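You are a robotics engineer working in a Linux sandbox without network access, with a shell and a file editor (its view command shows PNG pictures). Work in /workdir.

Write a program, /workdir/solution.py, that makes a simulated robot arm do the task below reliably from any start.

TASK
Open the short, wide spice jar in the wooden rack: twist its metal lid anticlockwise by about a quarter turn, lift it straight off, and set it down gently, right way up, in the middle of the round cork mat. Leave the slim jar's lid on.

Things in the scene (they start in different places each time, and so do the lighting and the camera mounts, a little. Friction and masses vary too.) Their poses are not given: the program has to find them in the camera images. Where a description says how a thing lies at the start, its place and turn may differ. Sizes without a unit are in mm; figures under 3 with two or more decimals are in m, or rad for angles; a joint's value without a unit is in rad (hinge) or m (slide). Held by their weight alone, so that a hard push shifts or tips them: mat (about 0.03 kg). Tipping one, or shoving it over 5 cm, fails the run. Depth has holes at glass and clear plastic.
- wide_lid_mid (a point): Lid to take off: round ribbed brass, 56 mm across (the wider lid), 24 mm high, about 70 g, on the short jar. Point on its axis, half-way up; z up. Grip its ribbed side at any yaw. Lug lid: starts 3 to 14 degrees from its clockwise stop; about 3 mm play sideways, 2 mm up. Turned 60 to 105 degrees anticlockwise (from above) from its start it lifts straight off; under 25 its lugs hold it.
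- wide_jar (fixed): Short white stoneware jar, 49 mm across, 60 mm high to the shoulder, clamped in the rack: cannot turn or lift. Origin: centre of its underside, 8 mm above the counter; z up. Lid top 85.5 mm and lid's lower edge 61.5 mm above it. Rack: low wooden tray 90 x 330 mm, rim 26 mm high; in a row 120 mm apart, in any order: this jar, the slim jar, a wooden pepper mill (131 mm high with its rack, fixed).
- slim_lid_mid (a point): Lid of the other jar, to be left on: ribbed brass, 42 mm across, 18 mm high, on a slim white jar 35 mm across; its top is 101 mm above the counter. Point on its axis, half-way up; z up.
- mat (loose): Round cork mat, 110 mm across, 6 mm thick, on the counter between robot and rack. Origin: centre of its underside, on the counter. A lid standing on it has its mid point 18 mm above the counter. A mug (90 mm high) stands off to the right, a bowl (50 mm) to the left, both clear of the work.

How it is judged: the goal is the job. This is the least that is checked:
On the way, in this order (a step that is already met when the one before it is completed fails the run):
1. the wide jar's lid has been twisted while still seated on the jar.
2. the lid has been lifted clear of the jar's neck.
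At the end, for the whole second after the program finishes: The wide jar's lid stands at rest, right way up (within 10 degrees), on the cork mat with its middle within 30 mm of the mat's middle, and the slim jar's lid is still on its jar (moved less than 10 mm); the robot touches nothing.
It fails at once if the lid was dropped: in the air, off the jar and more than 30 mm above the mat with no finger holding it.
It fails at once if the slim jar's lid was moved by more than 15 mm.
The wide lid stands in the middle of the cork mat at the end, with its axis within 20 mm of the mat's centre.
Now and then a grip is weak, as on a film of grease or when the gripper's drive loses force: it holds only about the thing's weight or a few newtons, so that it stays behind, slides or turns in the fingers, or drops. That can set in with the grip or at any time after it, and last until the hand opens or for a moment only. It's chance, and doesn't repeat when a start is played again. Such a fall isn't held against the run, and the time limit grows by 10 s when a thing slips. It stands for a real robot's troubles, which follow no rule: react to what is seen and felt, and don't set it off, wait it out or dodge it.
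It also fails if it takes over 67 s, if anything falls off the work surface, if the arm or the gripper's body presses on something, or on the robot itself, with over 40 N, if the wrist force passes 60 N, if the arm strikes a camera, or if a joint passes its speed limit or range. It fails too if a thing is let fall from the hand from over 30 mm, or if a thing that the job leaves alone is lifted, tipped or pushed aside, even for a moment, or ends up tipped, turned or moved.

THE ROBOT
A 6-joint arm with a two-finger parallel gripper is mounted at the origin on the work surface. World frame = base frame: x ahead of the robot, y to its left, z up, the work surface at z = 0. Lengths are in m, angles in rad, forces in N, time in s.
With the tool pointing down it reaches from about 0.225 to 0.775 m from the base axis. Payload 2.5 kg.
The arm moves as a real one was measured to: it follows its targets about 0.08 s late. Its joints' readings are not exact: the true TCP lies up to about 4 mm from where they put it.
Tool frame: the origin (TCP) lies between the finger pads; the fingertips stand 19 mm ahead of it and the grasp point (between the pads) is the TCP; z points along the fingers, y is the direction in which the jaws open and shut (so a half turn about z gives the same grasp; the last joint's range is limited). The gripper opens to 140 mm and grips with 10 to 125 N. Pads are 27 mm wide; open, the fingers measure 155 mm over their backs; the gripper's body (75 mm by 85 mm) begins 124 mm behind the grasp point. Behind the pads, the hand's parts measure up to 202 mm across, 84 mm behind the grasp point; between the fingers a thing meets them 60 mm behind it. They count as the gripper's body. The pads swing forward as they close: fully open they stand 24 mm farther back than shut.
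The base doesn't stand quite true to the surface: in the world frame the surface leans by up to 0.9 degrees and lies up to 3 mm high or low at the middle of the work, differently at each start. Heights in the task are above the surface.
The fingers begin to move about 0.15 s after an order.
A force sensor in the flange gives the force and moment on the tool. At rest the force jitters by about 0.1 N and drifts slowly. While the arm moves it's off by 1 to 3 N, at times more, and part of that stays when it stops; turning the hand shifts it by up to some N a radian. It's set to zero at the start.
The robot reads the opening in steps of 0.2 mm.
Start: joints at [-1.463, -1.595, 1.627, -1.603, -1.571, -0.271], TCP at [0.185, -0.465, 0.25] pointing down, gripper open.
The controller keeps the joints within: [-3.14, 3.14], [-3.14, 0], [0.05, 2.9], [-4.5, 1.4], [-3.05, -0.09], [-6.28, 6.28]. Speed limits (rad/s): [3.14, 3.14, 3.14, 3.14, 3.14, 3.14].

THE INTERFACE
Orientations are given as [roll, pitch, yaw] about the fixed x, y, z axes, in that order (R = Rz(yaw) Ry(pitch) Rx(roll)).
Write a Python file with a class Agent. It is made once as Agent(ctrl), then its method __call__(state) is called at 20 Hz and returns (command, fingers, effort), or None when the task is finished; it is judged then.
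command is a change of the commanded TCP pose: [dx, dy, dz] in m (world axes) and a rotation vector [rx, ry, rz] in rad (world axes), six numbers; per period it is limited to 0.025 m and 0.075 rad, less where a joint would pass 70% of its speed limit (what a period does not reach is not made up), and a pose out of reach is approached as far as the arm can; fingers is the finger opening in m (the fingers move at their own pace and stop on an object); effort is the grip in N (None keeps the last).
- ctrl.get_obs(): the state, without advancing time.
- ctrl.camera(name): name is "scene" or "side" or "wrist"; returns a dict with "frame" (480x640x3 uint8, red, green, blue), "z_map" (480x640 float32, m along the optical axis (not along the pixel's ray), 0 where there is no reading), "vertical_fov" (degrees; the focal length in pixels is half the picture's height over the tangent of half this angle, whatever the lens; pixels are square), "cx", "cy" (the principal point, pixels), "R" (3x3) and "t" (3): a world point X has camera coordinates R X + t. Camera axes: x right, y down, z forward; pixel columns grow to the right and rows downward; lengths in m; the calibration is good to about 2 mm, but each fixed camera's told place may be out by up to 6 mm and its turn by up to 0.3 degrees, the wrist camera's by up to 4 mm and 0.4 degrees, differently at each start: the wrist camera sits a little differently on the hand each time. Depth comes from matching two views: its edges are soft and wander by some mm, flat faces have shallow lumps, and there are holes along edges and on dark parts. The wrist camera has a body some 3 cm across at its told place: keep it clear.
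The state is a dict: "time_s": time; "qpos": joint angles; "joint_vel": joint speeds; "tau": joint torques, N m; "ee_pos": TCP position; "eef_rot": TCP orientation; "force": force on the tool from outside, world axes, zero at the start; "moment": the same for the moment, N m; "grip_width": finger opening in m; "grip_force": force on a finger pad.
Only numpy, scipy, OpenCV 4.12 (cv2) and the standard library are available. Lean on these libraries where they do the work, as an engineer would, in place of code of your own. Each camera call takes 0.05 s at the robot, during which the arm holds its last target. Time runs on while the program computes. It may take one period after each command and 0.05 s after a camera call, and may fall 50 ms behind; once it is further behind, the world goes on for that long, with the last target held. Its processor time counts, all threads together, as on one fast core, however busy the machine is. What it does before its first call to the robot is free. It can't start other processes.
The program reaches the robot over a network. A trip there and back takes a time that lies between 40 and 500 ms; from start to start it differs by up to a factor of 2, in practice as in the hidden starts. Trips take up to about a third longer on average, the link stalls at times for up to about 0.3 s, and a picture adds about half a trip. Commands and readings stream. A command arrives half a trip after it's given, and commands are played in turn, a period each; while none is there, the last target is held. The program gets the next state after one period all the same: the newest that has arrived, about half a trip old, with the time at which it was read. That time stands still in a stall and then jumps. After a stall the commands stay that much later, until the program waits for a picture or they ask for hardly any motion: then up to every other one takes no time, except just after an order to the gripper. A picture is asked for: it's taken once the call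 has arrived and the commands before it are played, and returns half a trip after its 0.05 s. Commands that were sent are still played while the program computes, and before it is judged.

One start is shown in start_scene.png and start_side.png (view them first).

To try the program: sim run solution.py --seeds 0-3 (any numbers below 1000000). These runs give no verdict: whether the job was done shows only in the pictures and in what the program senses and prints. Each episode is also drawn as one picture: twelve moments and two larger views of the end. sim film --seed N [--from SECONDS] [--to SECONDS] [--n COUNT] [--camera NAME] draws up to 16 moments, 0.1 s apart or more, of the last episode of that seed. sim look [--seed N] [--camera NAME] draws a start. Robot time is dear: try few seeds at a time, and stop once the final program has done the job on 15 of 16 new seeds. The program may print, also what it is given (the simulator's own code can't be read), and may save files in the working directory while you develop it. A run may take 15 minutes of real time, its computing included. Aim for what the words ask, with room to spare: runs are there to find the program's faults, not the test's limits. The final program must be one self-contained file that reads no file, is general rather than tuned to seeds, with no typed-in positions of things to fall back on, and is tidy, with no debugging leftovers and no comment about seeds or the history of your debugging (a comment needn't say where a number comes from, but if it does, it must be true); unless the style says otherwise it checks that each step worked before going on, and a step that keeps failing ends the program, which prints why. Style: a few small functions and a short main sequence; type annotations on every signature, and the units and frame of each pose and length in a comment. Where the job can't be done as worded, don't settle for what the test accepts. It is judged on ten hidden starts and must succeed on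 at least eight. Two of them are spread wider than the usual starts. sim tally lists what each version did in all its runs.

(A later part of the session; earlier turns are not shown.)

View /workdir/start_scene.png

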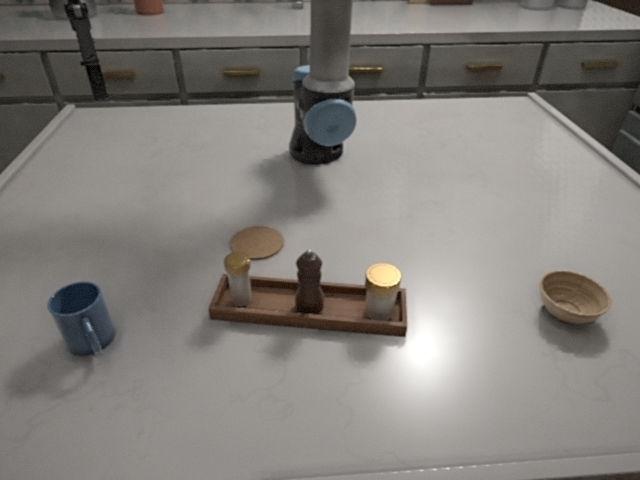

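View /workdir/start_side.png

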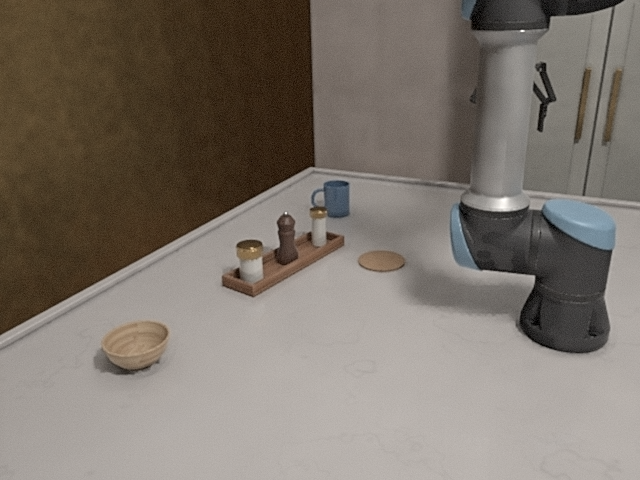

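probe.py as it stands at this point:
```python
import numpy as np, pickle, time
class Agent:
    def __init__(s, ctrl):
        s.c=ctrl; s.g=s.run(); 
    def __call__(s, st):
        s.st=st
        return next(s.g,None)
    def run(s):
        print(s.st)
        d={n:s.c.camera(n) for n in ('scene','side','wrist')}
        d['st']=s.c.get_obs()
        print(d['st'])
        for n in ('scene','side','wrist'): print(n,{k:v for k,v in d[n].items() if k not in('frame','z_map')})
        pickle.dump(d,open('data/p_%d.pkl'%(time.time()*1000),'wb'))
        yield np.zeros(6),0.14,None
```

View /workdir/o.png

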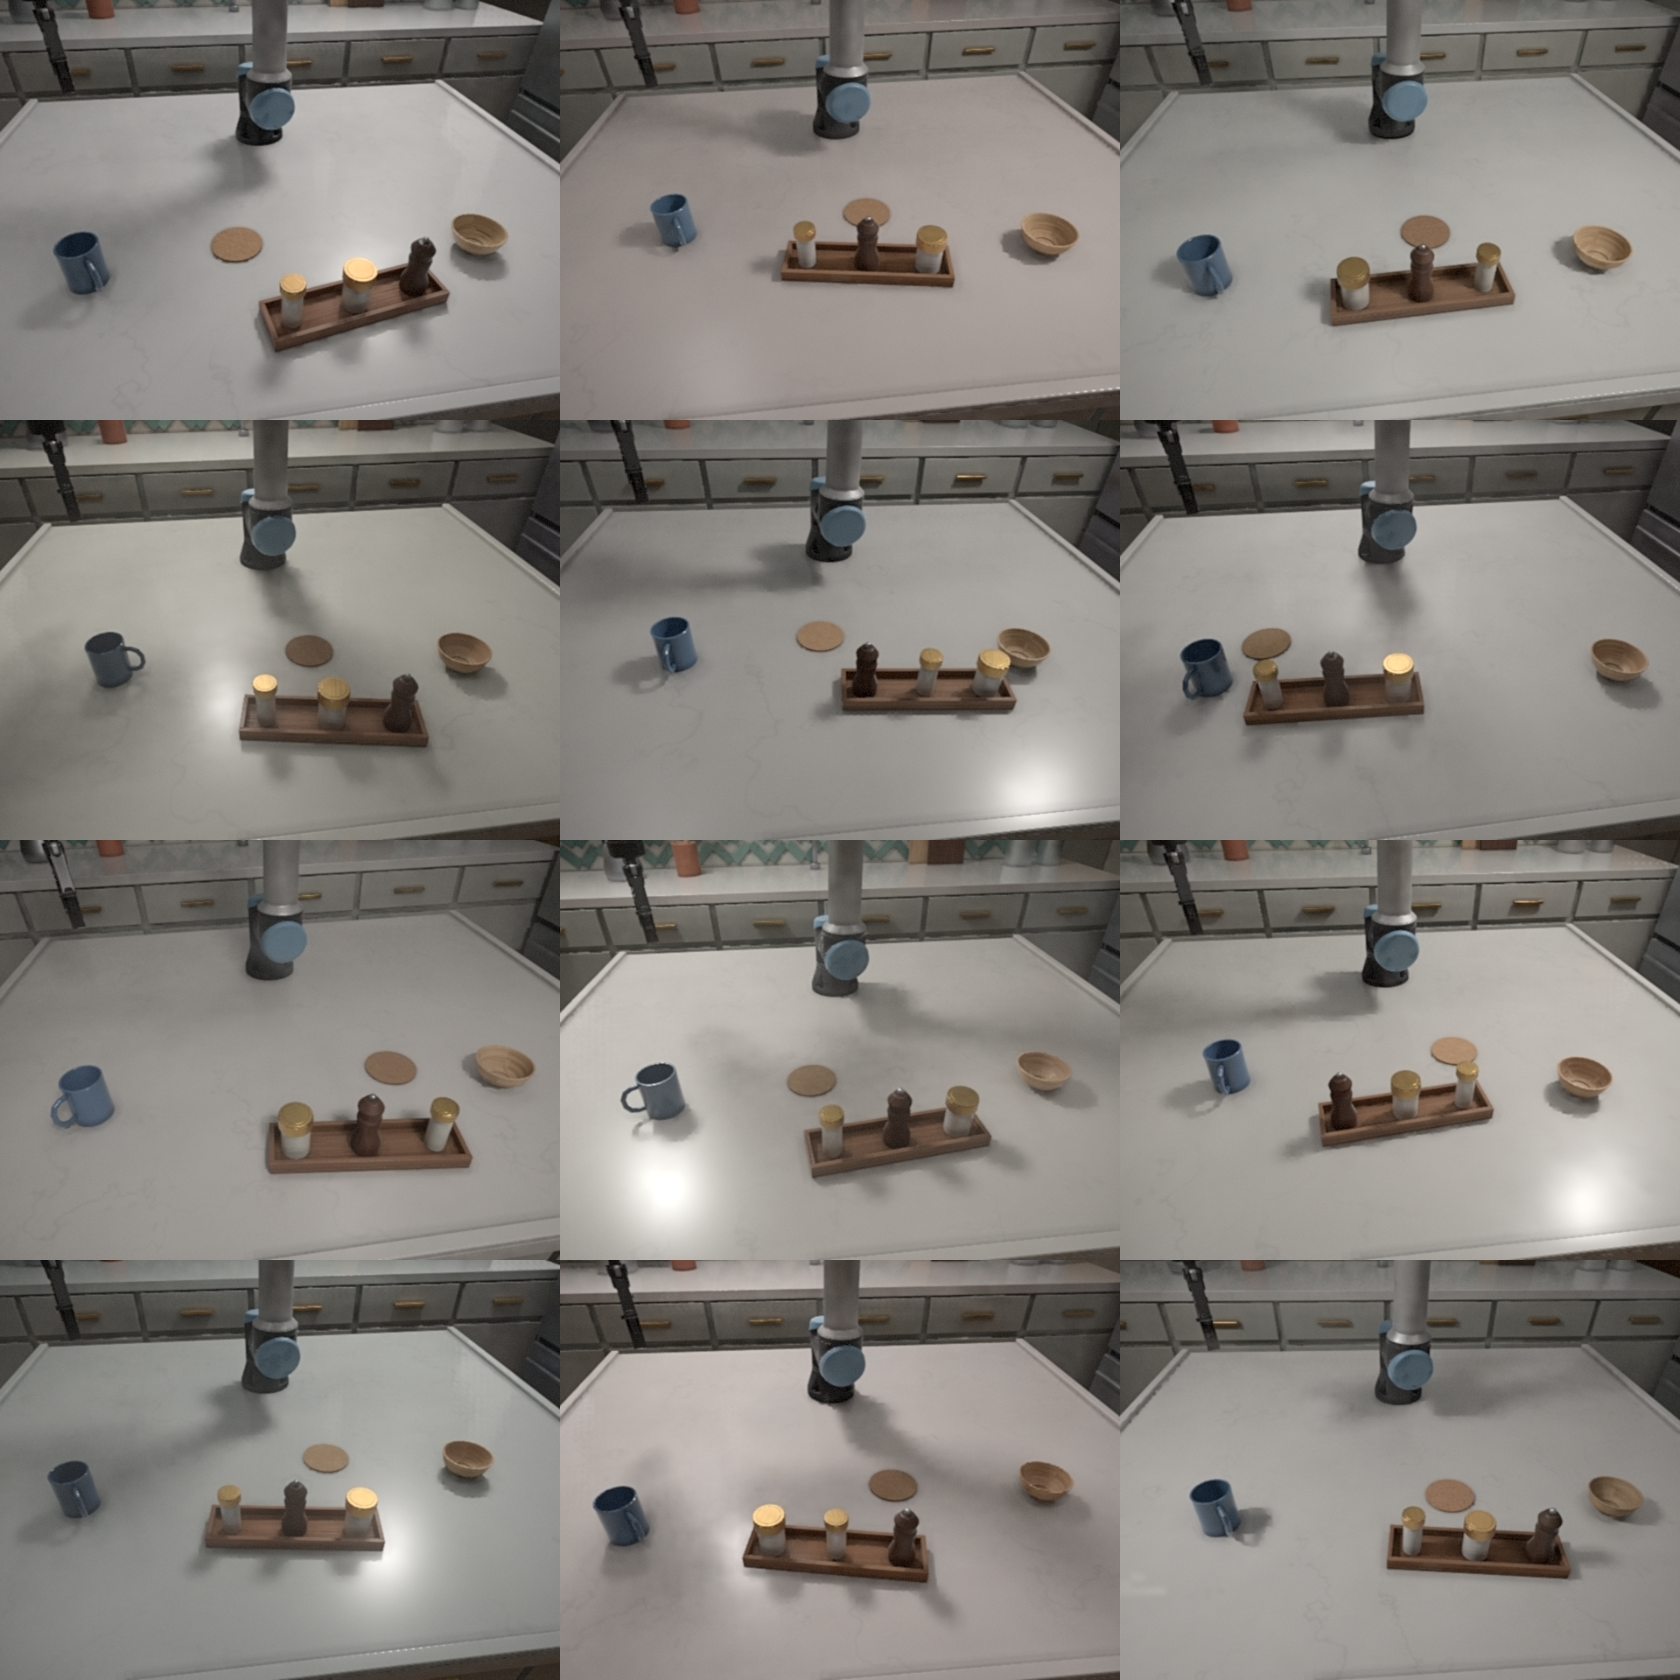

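```bash
cd /workdir; cat > probe.py <<'E'
import numpy as np, pickle, time, cv2
from scipy import ndimage
from scipy.spatial.transform import Rotation as Ro
def cloud(c):
    f=240/np.tan(np.radians(c['vertical_fov'])/2);v,u=np.mgrid[:480,:640];z=c['z_map']
    P=(np.dstack([(u-c['cx'])/f*z,(v-c['cy'])/f*z,z])-c['t'])@c['R']
    Q=P[::6,::6][z[::6,::6]>0];Q=Q[(abs(Q[:,2])<.03)&(np.hypot(Q[:,0],Q[:,1])<.85)]
    A=np.c_[Q[:,:2],np.ones(len(Q))];k=np.ones(len(Q),bool)
    for i in range(5):
        p=np.linalg.lstsq(A[k],Q[k,2],rcond=None)[0];r=abs(A@p-Q[:,2]);k=r<3*np.median(r)
    H=P[...,2]-P[...,:2]@p[:2]-p[2];H[z==0]=-1
    return P,H,p
def lids(c):
    P,H,p=cloud(c);hsv=cv2.cvtColor(c['frame'],cv2.COLOR_RGB2HSV)
    m=(H>.07)&(H<.115)&(hsv[...,0]>13)&(hsv[...,0]<35)&(hsv[...,1]>50)&(np.hypot(P[...,0],P[...,1])<.85)
    L,n=ndimage.label(ndimage.binary_closing(m));i=np.argmax(np.bincount(L[m])[1:])+1;k=(L==i)&m
    print('lid',P[k].mean(0),np.median(H[k]),p)
    return np.r_[P[k].mean(0)[:2],np.median(P[k][:,2])]
class Agent:
    def __init__(s, ctrl):
        s.c=ctrl; s.g=s.run(); s.log=[];s.pics=[];s.w=.14;s.e=25
    def __call__(s, st):
        s.st=st
        r=next(s.g,None)
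        s.log.append((st,s.p.copy(),s.y,s.w))
        if r is None: pickle.dump((s.log,s.pics),open('data/q_%d.pkl'%(time.time()*1000),'wb'));return
        return r,s.w,s.e
    def cam(s,n):
        c=s.c.camera(n);s.pics.append((n,c,s.c.get_obs()));return c
    def mv(s,p,y,T,wait=14):
        n=int(T*20);a=np.diff((1-np.cos(np.linspace(0,np.pi,n+1)))/2);d=np.r_[p-s.p,0,0,y-s.y]
        for k in a:
            s.p=s.p+d[:3]*k;s.y+=d[5]*k
            yield d*k
        for i in range(wait): yield np.zeros(6)
    def run(s):
        s.p=s.st['ee_pos'].copy();s.y=s.st['eef_rot'][2];Z=np.array([0,0,1.])
        l=lids(s.cam('scene'));s.cam('side')
        yield from s.mv(np.array([.42,0.05,.25]),0,2.5);s.cam('wrist')
        y0=np.radians(-133)
        yield from s.mv(l+.075*Z,y0+np.pi,2)
        a=lids(s.cam('wrist'))
        yield from s.mv(s.p,y0+np.pi/2,2)
        lids(s.cam('wrist'))
        yield from s.mv(s.p,y0,2)
        b=lids(s.cam('wrist'));l=(a+b)/2
        s.w=.085
        yield from s.mv(l-.004*Z,y0,1.5);s.cam('wrist')
        s.w=.04
        yield from s.mv(s.p,y0,1.5);s.cam('wrist');s.cam('scene');s.cam('side')
        for i in range(4):
            yield from s.mv(s.p,s.y+np.radians(21),1.);s.cam('wrist')
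        yield from s.mv(s.p+.005*Z,s.y,1.)
        yield from s.mv(s.p+.06*Z,s.y,2.);s.cam('wrist');s.cam('scene');s.cam('side')
        yield from s.mv(s.p-[.12,0,0],s.y,1.5);s.cam('wrist');s.cam('scene');s.cam('side')
E
sim run probe.py --seeds 0-1
cat > v2.py <<'E'
import pickle,glob,numpy as np,cv2,sys
np.set_printoptions(precision=4,suppress=True,linewidth=200)
log,pics=pickle.load(open(sorted(glob.glob('data/q_*'))[int(sys.argv[1])],'rb'))
I=[c['frame'][...,::-1] for n,c,s in pics if n=='wrist'][:12]
cv2.imwrite('o.png',np.vstack([np.hstack(I[i:i+3]) for i in range(0,12,3)]))
for st,p,y,w in log[::5]: print('%.2f'%st['time_s'],p,np.round((st['ee_pos']-p)*1e3,1),'%.1f %.1f'%(np.degrees(y),np.degrees(st['eef_rot'][2])),w,st['grip_width'],round(st['grip_force'],1),st['force'].round(1),st['moment'].round(3))
E
python3 v2.py -1
```

View /workdir/o.png

```text
seed 0: ran (39.93 s, 0.12 s of it while the program computed)
  peaks (forces smoothed over 0.04 s; joint_speed as a share of its limit): {'wrist_N': 4.62, 'joint_speed': 0.39}
  printed:
    lid [0.68336338 0.02413112 0.09866587] 0.09183225765536167 [-0.00522228  0.01166402  0.01328731]
    lid [0.67409377 0.02491482 0.09650271] 0.0938586599026088 [-0.00899493  0.00536255  0.00956166]
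    lid [0.67268543 0.0250745  0.09648408] 0.09378033839532468 [-0.00035485  0.00702622  0.00363556]
    lid [0.67275846 0.02705343 0.09635155] 0.09381425690022438 [ 0.00096142 -0.00130215  0.0029065 ]
seed 1: ran (37.1 s, 0.1 s of it while the program computed)
  peaks (forces smoothed over 0.04 s; joint_speed as a share of its limit): {'wrist_N': 4.55, 'joint_speed': 0.39}
  printed:
    lid [0.71927355 0.09069093 0.07998719] 0.09090279332294851 [-0.01079405  0.00212947 -0.0008381 ]
    lid [0.70932594 0.09153985 0.0905805 ] 0.09388451178441788 [-0.01748515 -0.00712558  0.01040834]
    lid [0.71276028 0.09156242 0.09056446] 0.09384141087326334 [-0.01503889 -0.00510145  0.00856063]
    lid [0.71291397 0.0885241  0.09055566] 0.09373970531794922 [-0.01275727 -0.00783516  0.00716423]
seed 0 drawn, picture: /workdir/pics/film_3_0.png
seed 1 drawn, picture: /workdir/pics/film_3_1.png
2 run
0.00 [ 0.1851 -0.4641  0.2502] [-0.2 -0.5  0. ] -68.2 -68.3 0.14 0.14007 0.0 [0. 0. 0.] [-0.    -0.001  0.   ]
1.07 [ 0.1932 -0.4465  0.2502] [ -8.3 -18.1   0. ] -65.9 -68.3 0.14 0.14007 0.0 [-0.2 -0.1  0. ] [0.009 0.005 0.001]
1.27 [ 0.2119 -0.4055  0.2502] [-25.8 -56.5  -0.1] -60.5 -67.9 0.14 0.14007 0.0 [-0.5 -0.9  0.5] [-0.078  0.031 -0.006]
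1.57 [ 0.2395 -0.3451  0.2502] [-39.5 -86.5  -0. ] -52.4 -63.9 0.14 0.14007 0.0 [-1.7  0.  -0.1] [-0.066  0.076  0.   ]
1.79 [ 0.2732 -0.2713  0.2501] [ -54.  -118.5    0. ] -42.6 -58.4 0.14 0.14007 0.0 [-2.9  0.2 -0.9] [-0.053  0.091  0.001]
2.03 [ 0.3098 -0.1911  0.2501] [ -62.  -136.2    0.1] -32.0 -50.1 0.14 0.14007 0.0 [-1.9  0.4 -0. ] [-0.036  0.139  0.01 ]
2.28 [ 0.3457 -0.1126  0.2501] [ -63.  -138.7    0.1] -21.6 -40.0 0.14 0.14007 0.0 [-3.3  1.3  0.3] [0.007 0.159 0.022]
2.58 [ 0.3774 -0.0433  0.25  ] [ -53.8 -118.     0.2] -12.4 -28.0 0.14 0.14007 0.0 [-7.  -2.8  0. ] [-0.3    0.358  0.031]
2.78 [0.4017 0.0099 0.25  ] [ -52.8 -116.4    0.1] -5.3 -20.7 0.14 0.14007 0.0 [-5.2 -1.1 -2.2] [-0.024  0.231  0.047]
3.06 [0.4163 0.0419 0.25  ] [-33.7 -74.2   0.1] -1.1 -10.9 0.14 0.14007 0.0 [-6.9 -2.1  0.7] [-0.051  0.214  0.052]
3.28 [0.42 0.05 0.25] [-16.7 -36.7   0. ] -0.0 -4.9 0.14 0.14007 0.0 [-8.1 -2.8 -0.3] [-0.037  0.263  0.071]
3.54 [0.42 0.05 0.25] [-3.1 -6.7 -0. ] -0.0 -0.9 0.14 0.14007 0.0 [-8.4 -3.1 -1.2] [-0.053  0.267  0.07 ]
3.82 [0.42 0.05 0.25] [-0.  0. -0.] -0.0 0.0 0.14 0.14007 0.0 [-8.8 -3.6 -0.5] [-0.151  0.316  0.072]
4.62 [0.4216 0.0498 0.2496] [-1.6  0.2  0.4] 0.3 -0.0 0.14 0.14007 0.0 [-9.2 -4.  -0.7] [-0.149  0.3    0.075]
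4.86 [0.4394 0.0481 0.2446] [-19.4   1.9   5.4] 3.5 0.0 0.14 0.14007 0.0 [-9.3 -3.9 -0.7] [-0.157  0.315  0.079]
5.10 [0.4743 0.0447 0.2349] [-48.7   4.8  13.5] 9.7 1.0 0.14 0.14007 0.0 [-9.  -3.9 -0.8] [-0.155  0.218  0.071]
5.37 [0.5209 0.0401 0.222 ] [-73.9   7.3  20.7] 18.0 4.8 0.14 0.14007 0.0 [-10.   -4.1   0.5] [-0.139  0.384  0.077]
5.59 [0.5723 0.035  0.2077] [-91.3   9.   25.5] 27.2 10.9 0.14 0.14007 0.0 [-11.4  -4.4   0.6] [-0.183  0.371  0.09 ]
5.81 [0.6205 0.0303 0.1944] [-98.4   9.7  27.5] 35.8 18.2 0.14 0.14007 0.0 [-9.7 -5.8  0.2] [-0.201  0.363  0.1  ]
6.11 [0.6582 0.0266 0.1839] [-74.8   7.3  20.9] 42.5 29.2 0.14 0.14007 0.0 [-10.1  -7.3   0.3] [-0.272  0.33   0.117]
6.37 [0.6797 0.0245 0.1779] [-48.6   4.7  13.5] 46.4 37.7 0.14 0.14007 0.0 [-10.3  -9.4  -0.4] [-0.329  0.292  0.122]
6.61 [0.6834 0.0241 0.1769] [-19.1   1.9   5.2] 47.0 43.6 0.14 0.14007 0.0 [-10.1  -9.8  -0.5] [-0.349  0.281  0.133]
6.83 [0.6834 0.0241 0.1769] [-3.   0.3  0.7] 47.0 46.5 0.14 0.14007 0.0 [ -9.3 -10.2  -0.3] [-0.365  0.281  0.141]
7.11 [0.6834 0.0241 0.1769] [ 0. -0. -0.] 47.0 47.0 0.14 0.14007 0.0 [-10.6  -9.8  -0.2] [-0.352  0.35   0.136]
7.86 [0.6834 0.0241 0.1769] [ 0. -0.  0.] 45.8 47.0 0.14 0.14007 0.0 [-10.4 -10.   -0.1] [-0.35   0.341  0.137]
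8.07 [0.6834 0.0241 0.1769] [-0.  0. -0.] 38.4 47.0 0.14 0.14007 0.0 [-10.1  -9.6  -0.1] [-0.346  0.334  0.137]
8.30 [0.6834 0.0241 0.1769] [ 0.  0. -0.] 25.5 44.9 0.14 0.14007 0.0 [-10.1 -10.    0.1] [-0.353  0.346  0.143]
8.60 [0.6834 0.0241 0.1769] [ 0.  0. -0.] 9.0 35.0 0.14 0.14007 0.0 [-10.1  -9.1  -0.7] [-0.318  0.343  0.122]
8.85 [0.6834 0.0241 0.1769] [0. 0. 0.] -8.5 21.0 0.14 0.14007 0.0 [-10.8  -6.   -0.7] [-0.226  0.339  0.111]
9.11 [0.6834 0.0241 0.1769] [0. 0. 0.] -24.5 3.4 0.14 0.14007 0.0 [-9.9 -4.4 -0.4] [-0.16   0.309  0.082]
9.34 [0.6834 0.0241 0.1769] [0. 0. 0.] -36.4 -12.8 0.14 0.14007 0.0 [-6.9 -1.7 -0.3] [-0.082  0.234  0.062]
9.61 [0.6834 0.0241 0.1769] [0. 0. 0.] -42.4 -28.5 0.14 0.14007 0.0 [-5.4 -1.3  0.8] [-0.047  0.208  0.031]
9.81 [0.6834 0.0241 0.1769] [ 0.  0. -0.] -43.0 -36.8 0.14 0.14007 0.0 [-4.9 -0.7  0.2] [-0.023  0.15   0.025]
10.08 [0.6834 0.0241 0.1769] [ 0. -0.  0.] -43.0 -42.7 0.14 0.14007 0.0 [-4.2  0.6 -0.1] [-0.002  0.132  0.016]
10.35 [0.6834 0.0241 0.1769] [ 0.  0. -0.] -43.0 -43.0 0.14 0.14007 0.0 [-3.9  0.2  0. ] [-0.01   0.128  0.025]
11.07 [0.6834 0.0241 0.1769] [-0.  0. -0.] -45.2 -43.0 0.14 0.14007 0.0 [-4.   0.4  0.1] [-0.012  0.136  0.026]
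11.32 [0.6834 0.0241 0.1769] [-0. -0. -0.] -53.8 -43.2 0.14 0.14007 0.0 [-4.3 -0.1 -0.1] [-0.019  0.131  0.025]
11.57 [0.6834 0.0241 0.1769] [-0.  0. -0.] -67.6 -47.5 0.14 0.14007 0.0 [-3.3  0.3 -0.1] [0.009 0.109 0.006]
11.79 [0.6834 0.0241 0.1769] [-0.  0. -0.] -84.5 -56.1 0.14 0.14007 0.0 [-2.1  0.1 -0.4] [-0.     0.054  0.017]
12.07 [0.6834 0.0241 0.1769] [-0.  0. -0.] -101.9 -72.8 0.14 0.14007 0.0 [ 0.6  0.5 -0.2] [-0.012 -0.011 -0.002]
12.31 [0.6834 0.0241 0.1769] [0. 0. 0.] -117.2 -88.9 0.14 0.14007 0.0 [ 2.5 -0.7  0. ] [-0.03  -0.086 -0.001]
12.57 [0.6834 0.0241 0.1769] [-0.  0.  0.] -128.1 -107.1 0.14 0.14007 0.0 [ 4.6 -1.6  0.1] [-0.092 -0.166  0.003]
12.82 [0.6834 0.0241 0.1769] [ 0.  0. -0.] -132.9 -121.2 0.14 0.14007 0.0 [ 5.8 -4.4 -0.1] [-0.167 -0.219  0.006]
13.07 [0.6834 0.0241 0.1769] [ 0.  0. -0.] -133.0 -130.2 0.14 0.14007 0.0 [ 6.8 -5.3  0. ] [-0.196 -0.236  0.015]
13.28 [0.6834 0.0241 0.1769] [0. 0. 0.] -133.0 -132.9 0.14 0.14007 0.0 [ 5.9 -6.5 -0.3] [-0.227 -0.208  0.021]
13.57 [0.6834 0.0241 0.1769] [-0.  0. -0.] -133.0 -133.0 0.14 0.14007 0.0 [ 5.8 -6.4 -0.3] [-0.226 -0.193  0.02 ]
14.33 [0.6827 0.0243 0.1713] [ 0.7 -0.1  5.6] -133.0 -133.0 0.085 0.14007 0.0 [ 5.7 -6.2 -0.2] [-0.225 -0.195  0.012]
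14.59 [0.6809 0.0246 0.156 ] [ 2.4 -0.4 19.6] -133.0 -133.0 0.085 0.13409000000000001 0.0 [ 6.  -6.  -0.6] [-0.235 -0.223  0.013]
14.84 [0.6784 0.0251 0.1352] [ 3.6 -0.7 30.2] -133.0 -133.0 0.085 0.08510000000000001 0.0 [ 6.  -5.9 -0.1] [-0.219 -0.227  0.024]
15.07 [0.6759 0.0255 0.1143] [ 4.  -0.8 34.7] -133.0 -133.0 0.085 0.08510000000000001 0.0 [ 5.9 -6.   0.5] [-0.237 -0.19   0.022]
15.32 [0.6741 0.0259 0.099 ] [ 3.7 -0.7 30.7] -133.0 -133.0 0.085 0.08510000000000001 0.0 [ 6.1 -6.2 -0.2] [-0.218 -0.234  0.02 ]
15.57 [0.6734 0.026  0.0934] [ 1.9 -0.3 15.8] -133.0 -133.0 0.085 0.08510000000000001 0.0 [ 6.5 -6.9  0.3] [-0.237 -0.228  0.025]
15.82 [0.6734 0.026  0.0934] [ 0.3 -0.1  3.2] -133.0 -133.0 0.085 0.08510000000000001 0.0 [ 6.2 -5.8 -0.2] [-0.207 -0.218  0.023]
16.08 [0.6734 0.026  0.0934] [-0.  0. -0.] -133.0 -133.0 0.085 0.08510000000000001 0.0 [ 6.2 -5.6 -0.1] [-0.191 -0.209  0.024]
16.32 [0.6734 0.026  0.0934] [ 0.  0. -0.] -133.0 -133.0 0.04 0.08510000000000001 0.0 [ 5.9 -5.2 -0. ] [-0.194 -0.213  0.019]
17.09 [0.6734 0.026  0.0934] [-0. -0. -0.] -133.0 -133.0 0.04 0.08510000000000001 0.0 [ 6.1 -5.4  0.2] [-0.195 -0.223  0.019]
17.30 [0.6734 0.026  0.0934] [-0. -0. -0.] -133.0 -133.0 0.04 0.08257 0.0 [ 6.  -5.5 -0.1] [-0.182 -0.224  0.028]
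17.58 [0.6734 0.026  0.0934] [ 0.2 -0.   0.3] -133.0 -133.0 0.04 0.054970000000000005 25.4 [ 5.8 -5.7  2.6] [-0.179 -0.185  0.019]
17.82 [0.6734 0.026  0.0934] [ 0.2 -0.   0.3] -133.0 -133.0 0.04 0.054970000000000005 25.4 [ 6.1 -5.9  2.5] [-0.173 -0.181  0.012]
18.09 [0.6734 0.026  0.0934] [ 0.2 -0.   0.3] -133.0 -133.0 0.04 0.054970000000000005 25.4 [ 5.7 -5.9  2.6] [-0.18  -0.195  0.02 ]
18.28 [0.6734 0.026  0.0934] [ 0.2 -0.   0.3] -133.0 -133.0 0.04 0.054970000000000005 25.4 [ 6.1 -5.7  2.3] [-0.172 -0.186  0.016]
18.55 [0.6734 0.026  0.0934] [ 0.2 -0.   0.3] -133.0 -133.0 0.04 0.054970000000000005 25.4 [ 6.  -5.7  2.5] [-0.183 -0.178  0.015]
18.83 [0.6734 0.026  0.0934] [ 0.2 -0.   0.3] -133.0 -133.0 0.04 0.054970000000000005 25.4 [ 5.8 -5.7  2.6] [-0.165 -0.186  0.015]
20.46 [0.6734 0.026  0.0934] [ 0.2 -0.   0.3] -132.5 -133.0 0.04 0.054970000000000005 25.4 [ 6.  -5.8  2.5] [-0.178 -0.192  0.017]
20.72 [0.6734 0.026  0.0934] [ 0.2 -0.   0.3] -127.3 -133.0 0.04 0.054970000000000005 25.4 [ 6.  -5.7  2.5] [-0.167 -0.2    0.008]
20.97 [0.6734 0.026  0.0934] [0.2 0.  0.3] -119.3 -131.3 0.04 0.054970000000000005 25.4 [ 6.7 -5.5  2.1] [-0.051 -0.342 -0.009]
21.22 [0.6734 0.026  0.0934] [0.2 0.  0.3] -113.1 -125.0 0.04 0.054970000000000005 25.4 [ 7.3 -4.7  3.3] [ 0.001 -0.329  0.008]
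21.47 [0.6734 0.026  0.0934] [0.2 0.1 0.3] -112.0 -117.2 0.04 0.054970000000000005 25.4 [ 5.5 -3.4  1.9] [ 0.056 -0.279  0.005]
21.67 [0.6734 0.026  0.0934] [0.2 0.1 0.3] -112.0 -112.9 0.04 0.054970000000000005 25.4 [ 5.8 -2.3  1.7] [ 0.071 -0.281  0.001]
21.96 [0.6734 0.026  0.0934] [0.2 0.1 0.3] -112.0 -112.0 0.04 0.054970000000000005 25.4 [ 6.  -2.   2.4] [ 0.093 -0.284 -0.001]
22.75 [0.6734 0.026  0.0934] [0.2 0.1 0.3] -110.9 -112.0 0.04 0.054970000000000005 25.4 [ 5.8 -2.1  2.2] [ 0.091 -0.291  0.004]
23.02 [0.6734 0.026  0.0934] [0.2 0.1 0.3] -104.7 -112.0 0.04 0.054970000000000005 25.4 [ 5.7 -2.1  2.5] [ 0.086 -0.282  0.   ]
23.27 [0.6734 0.026  0.0934] [0.2 0.1 0.3] -96.7 -109.5 0.04 0.054970000000000005 25.4 [ 4.7 -2.1  2.3] [ 0.105 -0.248 -0.017]
23.52 [0.6734 0.026  0.0934] [0.2 0.1 0.3] -91.5 -102.3 0.04 0.054970000000000005 25.4 [ 4.6 -1.1  2.4] [ 0.102 -0.212 -0.003]
23.79 [0.6734 0.026  0.0934] [0.2 0.1 0.3] -91.0 -95.0 0.04 0.054970000000000005 25.4 [ 3.9 -0.5  2.7] [ 0.135 -0.175 -0.007]
24.00 [0.6734 0.026  0.0934] [0.2 0.1 0.3] -91.0 -91.4 0.04 0.054970000000000005 25.4 [ 2.7 -0.6  2. ] [ 0.156 -0.158 -0.008]
24.06 [0.6734 0.026  0.0934] [0.2 0.1 0.3] -91.0 -91.1 0.04 0.054970000000000005 25.4 [ 3.2 -0.5  1.7] [ 0.159 -0.146 -0.007]
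25.03 [0.6734 0.026  0.0934] [0.2 0.1 0.3] -89.0 -91.0 0.04 0.054970000000000005 25.4 [ 3.5 -0.3  2.1] [ 0.153 -0.154 -0.005]
25.30 [0.6734 0.026  0.0934] [0.2 0.1 0.3] -82.1 -90.7 0.04 0.054970000000000005 25.4 [ 3.2 -0.6  2.2] [ 0.158 -0.153 -0.02 ]
25.52 [0.6734 0.026  0.0934] [0.2 0.1 0.3] -74.3 -87.3 0.04 0.054970000000000005 25.4 [ 2.7 -0.5  2.4] [ 0.163 -0.132 -0.009]
25.78 [0.6734 0.026  0.0934] [0.2 0.1 0.3] -70.1 -79.8 0.04 0.054970000000000005 25.4 [1.5 0.8 3.1] [ 0.177 -0.079 -0.015]
25.98 [0.6734 0.026  0.0934] [0.2 0.1 0.3] -70.0 -73.8 0.04 0.054970000000000005 25.4 [0.6 0.7 3.5] [ 0.176 -0.065 -0.014]
26.29 [0.6734 0.026  0.0934] [0.2 0.1 0.3] -70.0 -70.4 0.04 0.054970000000000005 25.4 [0.1 0.7 1.9] [ 0.173 -0.016 -0.004]
26.53 [0.6734 0.026  0.0934] [0.2 0.1 0.3] -70.0 -70.0 0.04 0.054970000000000005 25.4 [-0.1  0.3  2.4] [ 0.178 -0.001 -0.013]
27.18 [0.6734 0.026  0.0934] [0.2 0.1 0.3] -66.9 -70.0 0.04 0.054970000000000005 25.4 [-0.1  0.4  2.3] [ 0.162 -0.014 -0.014]
27.48 [0.6734 0.026  0.0934] [0.2 0.1 0.3] -59.5 -69.1 0.04 0.054970000000000005 25.4 [-0.7  1.   2.8] [ 0.175 -0.008 -0.015]
27.70 [0.6734 0.026  0.0934] [0.2 0.1 0.3] -52.1 -65.4 0.04 0.054970000000000005 25.4 [-0.7  0.7  2.3] [ 0.172  0.017 -0.006]
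27.89 [0.6734 0.026  0.0934] [0.2 0.  0.3] -49.0 -59.6 0.04 0.054970000000000005 25.4 [-1.3  0.9  2.6] [ 0.171  0.039 -0.   ]
28.22 [0.6734 0.026  0.0934] [ 0.2 -0.   0.3] -49.0 -50.7 0.04 0.054970000000000005 25.4 [-3.3  0.8  2.2] [0.065 0.069 0.008]
28.42 [0.6734 0.026  0.0934] [0.2 0.  0.3] -49.0 -49.0 0.04 0.054970000000000005 25.4 [-2.9  0.6  2.8] [0.049 0.037 0.006]
28.64 [0.6734 0.026  0.0934] [ 0.2 -0.   0.3] -49.0 -49.0 0.04 0.054970000000000005 25.4 [-2.7  0.3  2.5] [0.04  0.021 0.009]
29.45 [0.6734 0.026  0.0944] [ 0.2 -0.  -0.7] -49.0 -49.0 0.04 0.054970000000000005 25.4 [-2.7  0.5  2.4] [0.045 0.036 0.007]
29.69 [0.6734 0.026  0.0963] [ 0.1 -0.  -2.5] -49.0 -49.0 0.04 0.054970000000000005 25.2 [-2.3  0.1 -0.4] [-0.005  0.033  0.025]
29.94 [0.6734 0.026  0.0979] [-0.1  0.  -2.9] -49.0 -49.0 0.04 0.054970000000000005 25.2 [-2.8  0.7 -1.2] [0.005 0.083 0.013]
30.15 [0.6734 0.026  0.0984] [-0.1  0.  -1.8] -49.0 -49.0 0.04 0.054970000000000005 25.2 [-3.   0.2 -0.6] [0.002 0.081 0.009]
30.45 [0.6734 0.026  0.0984] [-0.   0.  -0.4] -49.0 -49.0 0.04 0.054970000000000005 25.2 [-2.6  0.3 -1.1] [-0.     0.086  0.016]
30.70 [0.6734 0.026  0.0984] [-0.1  0.  -0.1] -49.0 -49.0 0.04 0.054970000000000005 25.2 [-2.6  0.5 -1. ] [-0.003  0.075  0.013]
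30.93 [0.6734 0.026  0.0988] [-0.1  0.  -0.5] -49.0 -49.0 0.04 0.054970000000000005 25.2 [-2.6  0.4 -0.8] [0.008 0.068 0.018]
31.16 [0.6734 0.026  0.1028] [-0.1  0.  -4.5] -49.0 -49.0 0.04 0.054970000000000005 25.2 [-2.5  0.6 -1. ] [-0.009  0.077  0.017]
31.44 [0.6734 0.026  0.1108] [ -0.1   0.  -10.8] -49.0 -49.0 0.04 0.054970000000000005 25.2 [-2.7  0.2 -0.9] [-0.012  0.09   0.019]
31.68 [0.6734 0.026  0.1214] [ -0.1   0.  -15.8] -49.0 -49.0 0.04 0.054970000000000005 25.2 [-2.9  0.5 -1.1] [-0.003  0.098  0.02 ]
31.82 [0.6734 0.026  0.1331] [ -0.1   0.  -24.3] -49.0 -49.0 0.04 0.054970000000000005 25.2 [-2.5  0.4 -1. ] [-0.009  0.107  0.02 ]
32.16 [0.6734 0.026  0.1441] [  0.1  -0.  -22.8] -49.0 -49.0 0.04 0.054970000000000005 25.2 [-3.   0.3 -0.8] [-0.019  0.085  0.021]
32.43 [0.6734 0.026  0.1527] [ -0.    0.  -20.2] -49.0 -49.0 0.04 0.054970000000000005 25.2 [-3.1 -0.2 -1.6] [-0.003  0.11   0.016]
32.70 [0.6734 0.026  0.1576] [ -0.    0.  -13.4] -49.0 -49.0 0.04 0.054970000000000005 25.2 [-2.6  0.5 -0.7] [0.004 0.095 0.019]
32.95 [0.6734 0.026  0.1584] [-0.   0.  -5.7] -49.0 -49.0 0.04 0.054970000000000005 25.2 [-3.2  0.1 -1.2] [-0.016  0.119  0.02 ]
33.18 [0.6734 0.026  0.1584] [-0.   0.  -1.1] -49.0 -49.0 0.04 0.054970000000000005 25.2 [-2.6  0.7 -0.4] [-0.006  0.099  0.021]
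33.44 [0.6734 0.026  0.1584] [-0.1  0.  -0.1] -49.0 -49.0 0.04 0.054970000000000005 25.2 [-2.6  0.6 -0.8] [0.002 0.088 0.014]
35.02 [0.6705 0.026  0.1584] [ 2.9  0.  -0.1] -49.0 -49.0 0.04 0.054970000000000005 25.2 [-2.8  0.4 -1. ] [0.002 0.087 0.014]
35.26 [0.6536 0.026  0.1584] [19.6 -0.  -0.1] -49.0 -49.0 0.04 0.054970000000000005 25.2 [-2.6  0.1 -0.8] [0.    0.07  0.013]
35.49 [0.6259 0.026  0.1584] [39.9 -0.  -0.2] -49.0 -49.0 0.04 0.054970000000000005 25.2 [-2.5 -0.5 -1. ] [-0.009  0.038  0.003]
35.77 [0.5949 0.026  0.1584] [46.9 -0.  -0.1] -49.0 -49.0 0.04 0.054970000000000005 25.2 [-2.4 -0.2 -1.7] [-0.022  0.067  0.02 ]
36.02 [0.5688 0.026  0.1584] [46.6 -0.  -0. ] -49.0 -49.0 0.04 0.054970000000000005 25.2 [-2.2 -0.3 -0.2] [-0.005 -0.015  0.014]
36.26 [0.5547 0.026  0.1584] [31.9  0.  -0.1] -49.0 -49.0 0.04 0.054970000000000005 25.2 [-4.   0.1 -1.9] [-0.013  0.136  0.012]
36.52 [0.5534 0.026  0.1584] [ 9.5  0.  -0. ] -49.0 -49.0 0.04 0.054970000000000005 25.2 [-2.2 -0.  -1.4] [0.002 0.136 0.005]
36.71 [0.5534 0.026  0.1584] [1. 0. 0.] -49.0 -49.0 0.04 0.054970000000000005 25.2 [-3.7  0.3 -1. ] [-0.002  0.156  0.017]
36.98 [0.5534 0.026  0.1584] [-0.1  0.  -0.1] -49.0 -49.0 0.04 0.054970000000000005 25.2 [-3.   0.4 -0.7] [-0.001  0.094  0.017]
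```

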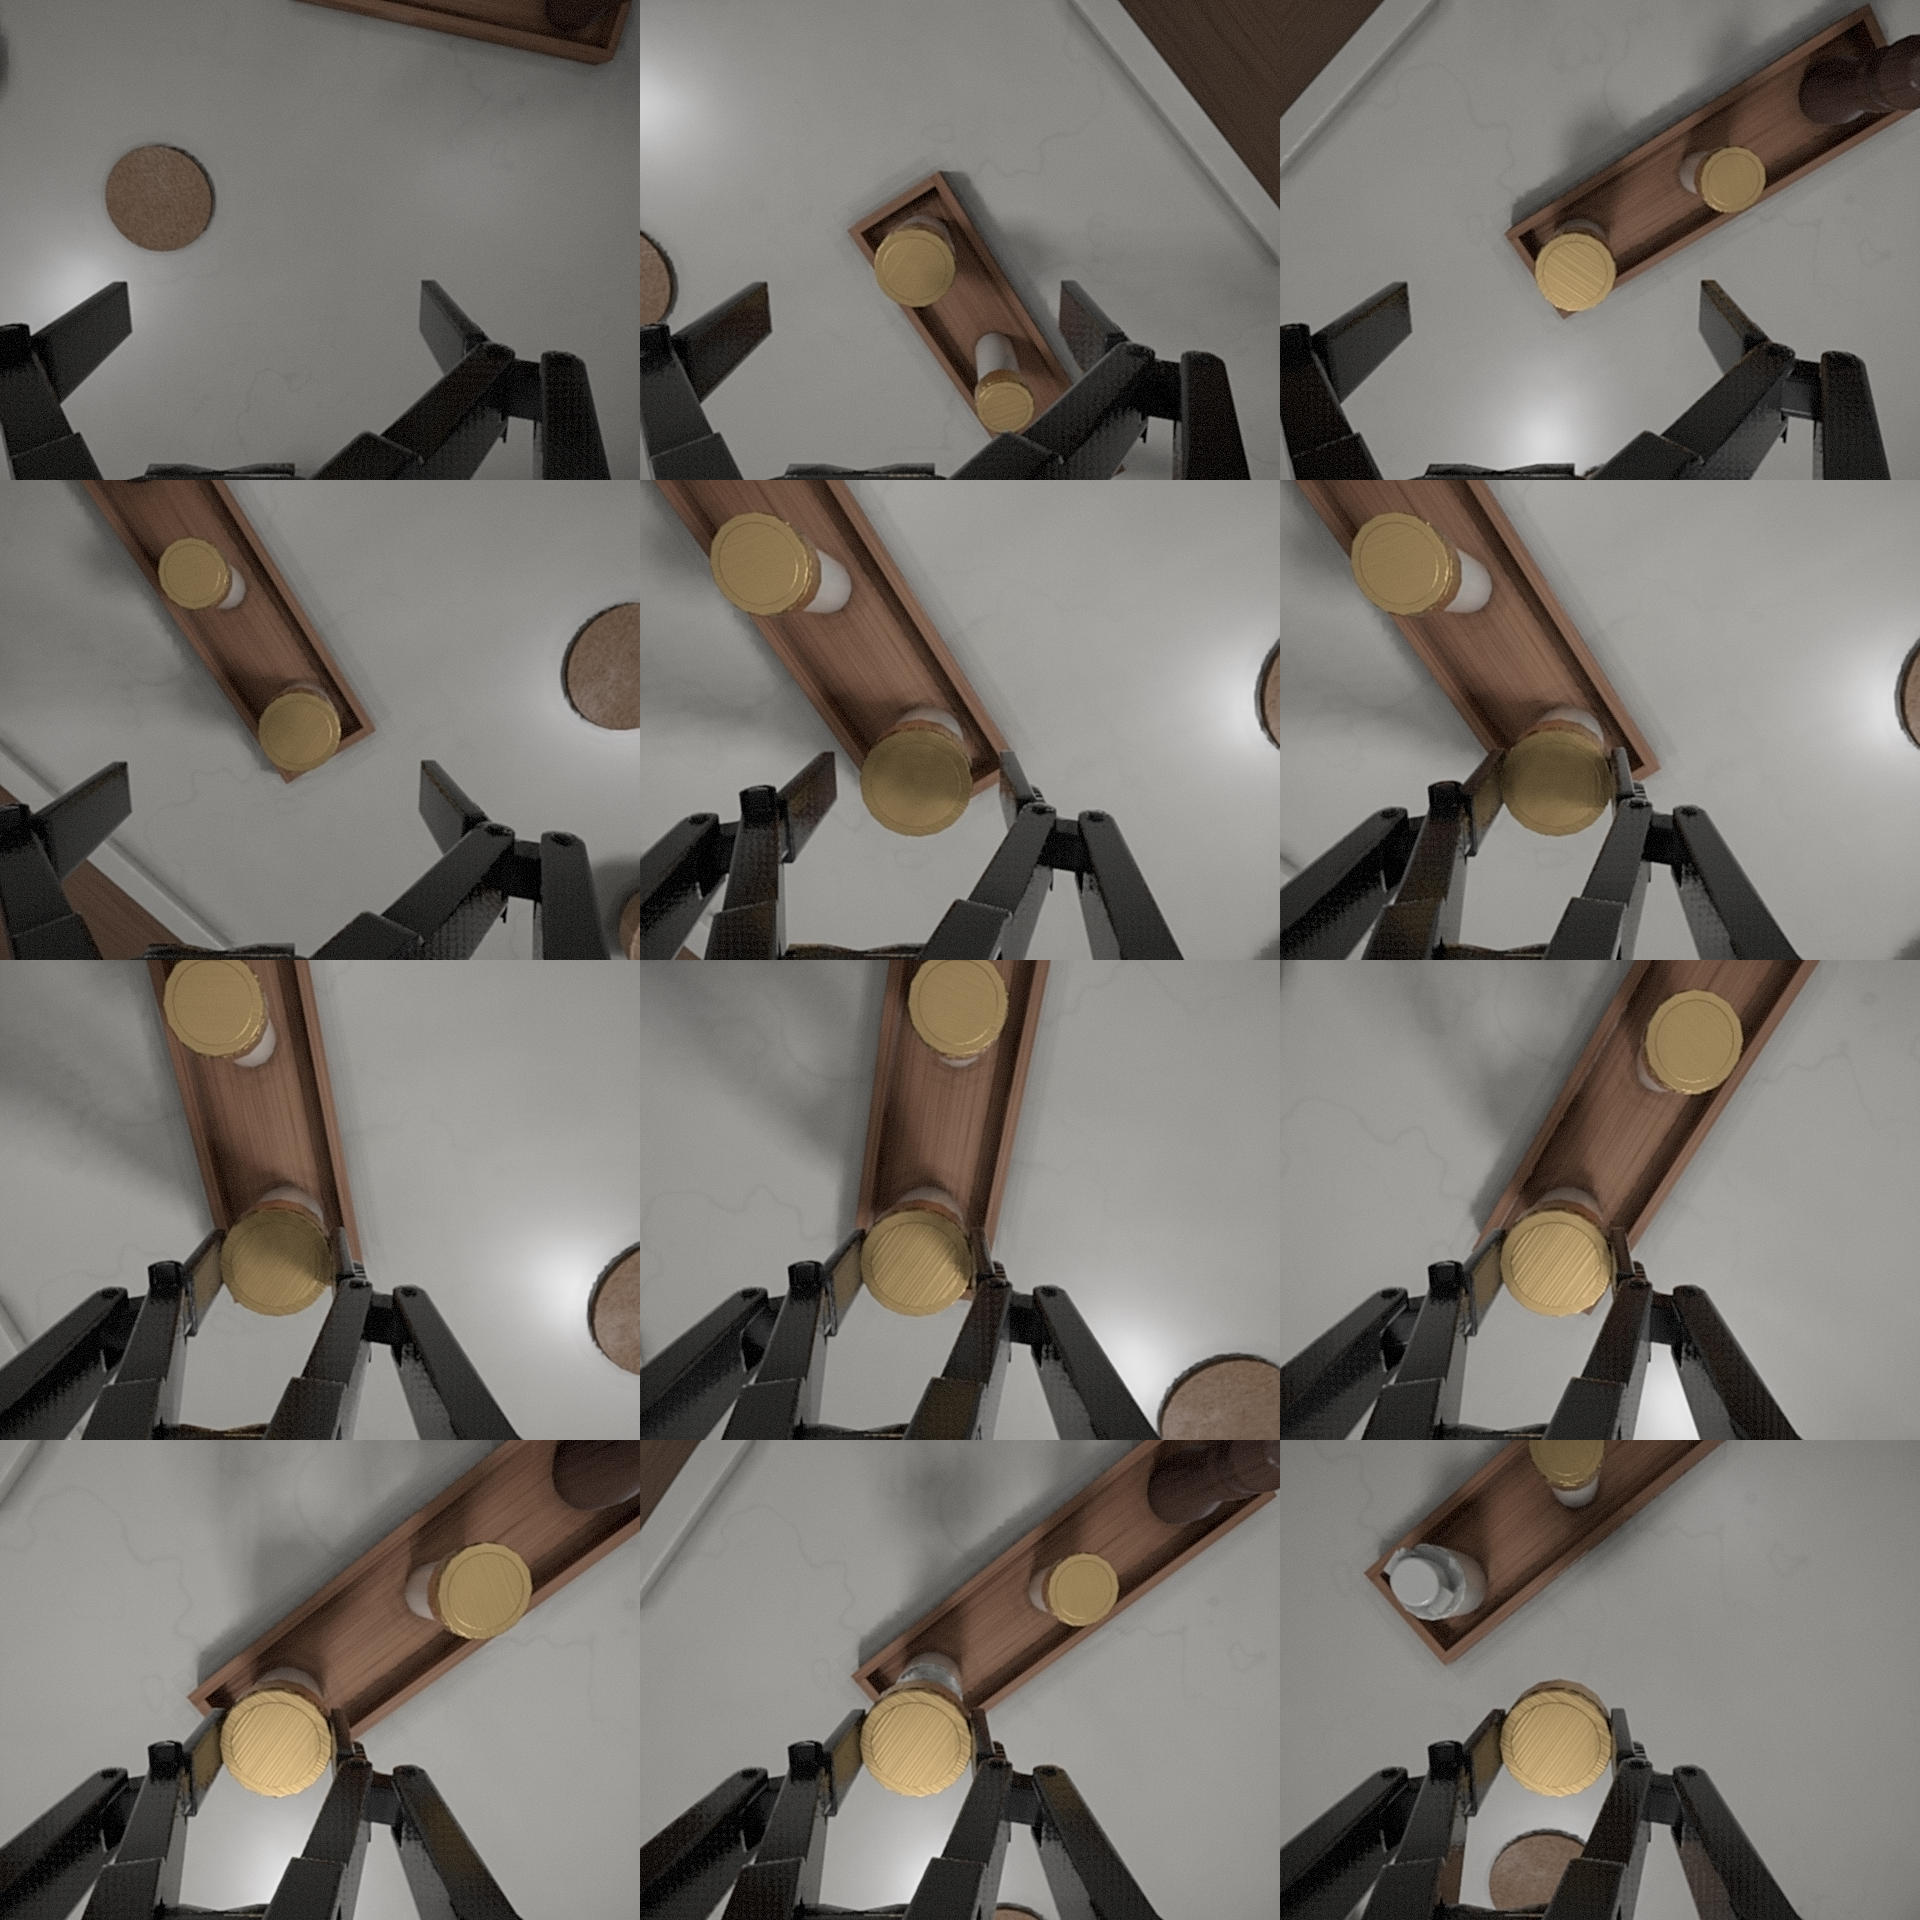

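```bash
cd /workdir; cat > v3.py <<'E'
import pickle,glob,numpy as np,cv2,sys
from probe import cloud
from scipy import ndimage
np.set_printoptions(precision=4,suppress=True,linewidth=200)
rows=[]
for fn in sorted(glob.glob('data/q_*')):
  log,pics=pickle.load(open(fn,'rb'));A=[];B=[];D=[]
  for n,c,s in [p for p in pics if p[0]=='wrist'][1:]:
    P,H,p=cloud(c);hsv=cv2.cvtColor(c['frame'],cv2.COLOR_RGB2HSV)
    m=(H>.07)&(hsv[...,0]>13)&(hsv[...,0]<35)&(hsv[...,1]>50)&(np.linalg.norm(P[...,:2]-s['ee_pos'][:2],axis=2)<.045)&(hsv[...,2]>50)
    z=np.median(P[m][:,2]);m&=abs(P[...,2]-z)<.003;ctr=P[m].mean(0)
    g=(np.arange(160)-79.5)*.0005;X,Y=np.meshgrid(g,g);W=np.dstack([X,Y,0*X])+ctr
    Q=W@c['R'].T+c['t'];f=240/np.tan(np.radians(c['vertical_fov'])/2)
    u=(Q[...,0]/Q[...,2]*f+c['cx']).astype('f4');v=(Q[...,1]/Q[...,2]*f+c['cy']).astype('f4')
    im=cv2.remap(c['frame'],u,v,cv2.INTER_CUBIC);hh=cv2.remap((P[...,2]-z).astype('f4'),u,v,0)
    G=np.log(im[...,:2].mean(2)+5);G=G-cv2.GaussianBlur(G,(0,0),3);r=np.hypot(X,Y);G*=np.clip((.019-r)/.006,0,1)
    F=abs(np.fft.fftshift(np.fft.fft2(G,(256,256))))**2
    an=np.radians(np.arange(180));rr=np.arange(15,75)
    S=ndimage.map_coordinates(F,[128+np.outer(np.sin(an),rr),128+np.outer(np.cos(an),rr)],order=1).sum(1)
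    print('%.0f'%np.degrees(s['eef_rot'][2]),ctr,(ctr-s['ee_pos'])*1e3,S.argmax(),'%.1f'%(S.max()/np.median(S)),np.median(hsv[m],0))
    A.append(im[...,::-1]);B.append(cv2.applyColorMap(np.clip(hh/.02*255+200,0,255).astype('u1'),cv2.COLORMAP_TURBO));D.append(np.dstack([np.clip(G*1500+128,0,255).astype('u1')]*3))
  rows+=[np.hstack(A),np.hstack(B),np.hstack(D)]
cv2.imwrite('o.png',np.vstack(rows))
E
python3 v3.py; ls data
```

View /workdir/o.png

```text
47 [0.7099 0.0918 0.0912] [ -9.3406   1.0655 -66.1673] 107 82.2 [ 16. 108. 157.]
-43 [0.7128 0.0911 0.0913] [ -6.4574   0.4396 -66.1534] 106 56.4 [ 16. 108. 158.]
-133 [0.7122 0.0881 0.0912] [ -7.0918  -2.5973 -66.2462] 107 16.7 [ 16. 111. 127.]
-133 [0.7119 0.0881 0.0913] [ 0.8235 -1.9446  4.1246] 107 48.5 [ 16. 114. 123.]
-133 [0.7127 0.0876 0.0913] [ 1.448  -2.3949  3.8374] 108 36.7 [ 16. 114. 107.]
-112 [0.713  0.0889 0.0913] [ 1.7214 -1.225   3.8313] 128 5.3 [ 16. 116.  99.]
-91 [0.7141 0.0897 0.0914] [ 2.7419 -0.4391  3.8484] 150 19.5 [ 16. 115.  99.]
-70 [0.7142 0.0907 0.0914] [2.8611 0.5384 3.8444] 170 429.2 [ 16. 112. 133.]
-49 [0.7138 0.0916 0.0914] [2.4117 1.4799 3.8297] 11 1450.2 [ 17. 108. 164.]
-49 [0.7136 0.0913 0.1559] [2.4783 1.2412 3.8301] 11 1391.8 [ 16. 109. 153.]
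-49 [0.5936 0.0913 0.1559] [2.5264 1.292  3.8364] 11 1513.8 [ 16.  108.  151.5]
47 [0.6744 0.0249 0.0975] [ -8.93     0.7718 -79.3873] 102 7.7 [ 19. 109. 130.]
-43 [0.6726 0.025  0.0974] [-10.7944   0.8754 -79.5184] 102 232.0 [ 19. 105. 163.]
-133 [0.6726 0.0268 0.0974] [-10.8019   2.6381 -79.5311] 102 7.5 [ 19. 111. 118.]
-133 [0.6723 0.0276 0.0976] [-1.1493  1.6309  4.2355] 45 2.4 [ 19. 113. 101.]
-133 [0.6726 0.0274 0.0976] [-0.9724  1.3895  3.9315] 49 2.3 [ 19. 114.  96.]
-112 [0.6726 0.0269 0.0977] [-1.0193  0.8649  3.9492] 123 26.3 [ 19. 112. 105.]
-91 [0.6725 0.0266 0.0976] [-1.1362  0.518   3.8998] 144 314.0 [ 19. 108. 143.]
-70 [0.6725 0.0261 0.0976] [-1.1053  0.0734  3.9279] 165 736.9 [ 19. 104. 172.]
-49 [0.6725 0.0256 0.0976] [-1.0841 -0.3763  3.9154] 6 707.6 [ 19. 101. 191.]
-49 [0.6721 0.0255 0.1622] [-1.2505 -0.5082  3.9111] 6 612.0 [ 19. 103. 183.]
-49 [0.5522 0.0252 0.1623] [-1.1579 -0.7578  3.9483] 6 402.8 [ 19. 103. 176.]
p_1799187841442.pkl
q_1799188056346.pkl
q_1799188057846.pkl
```

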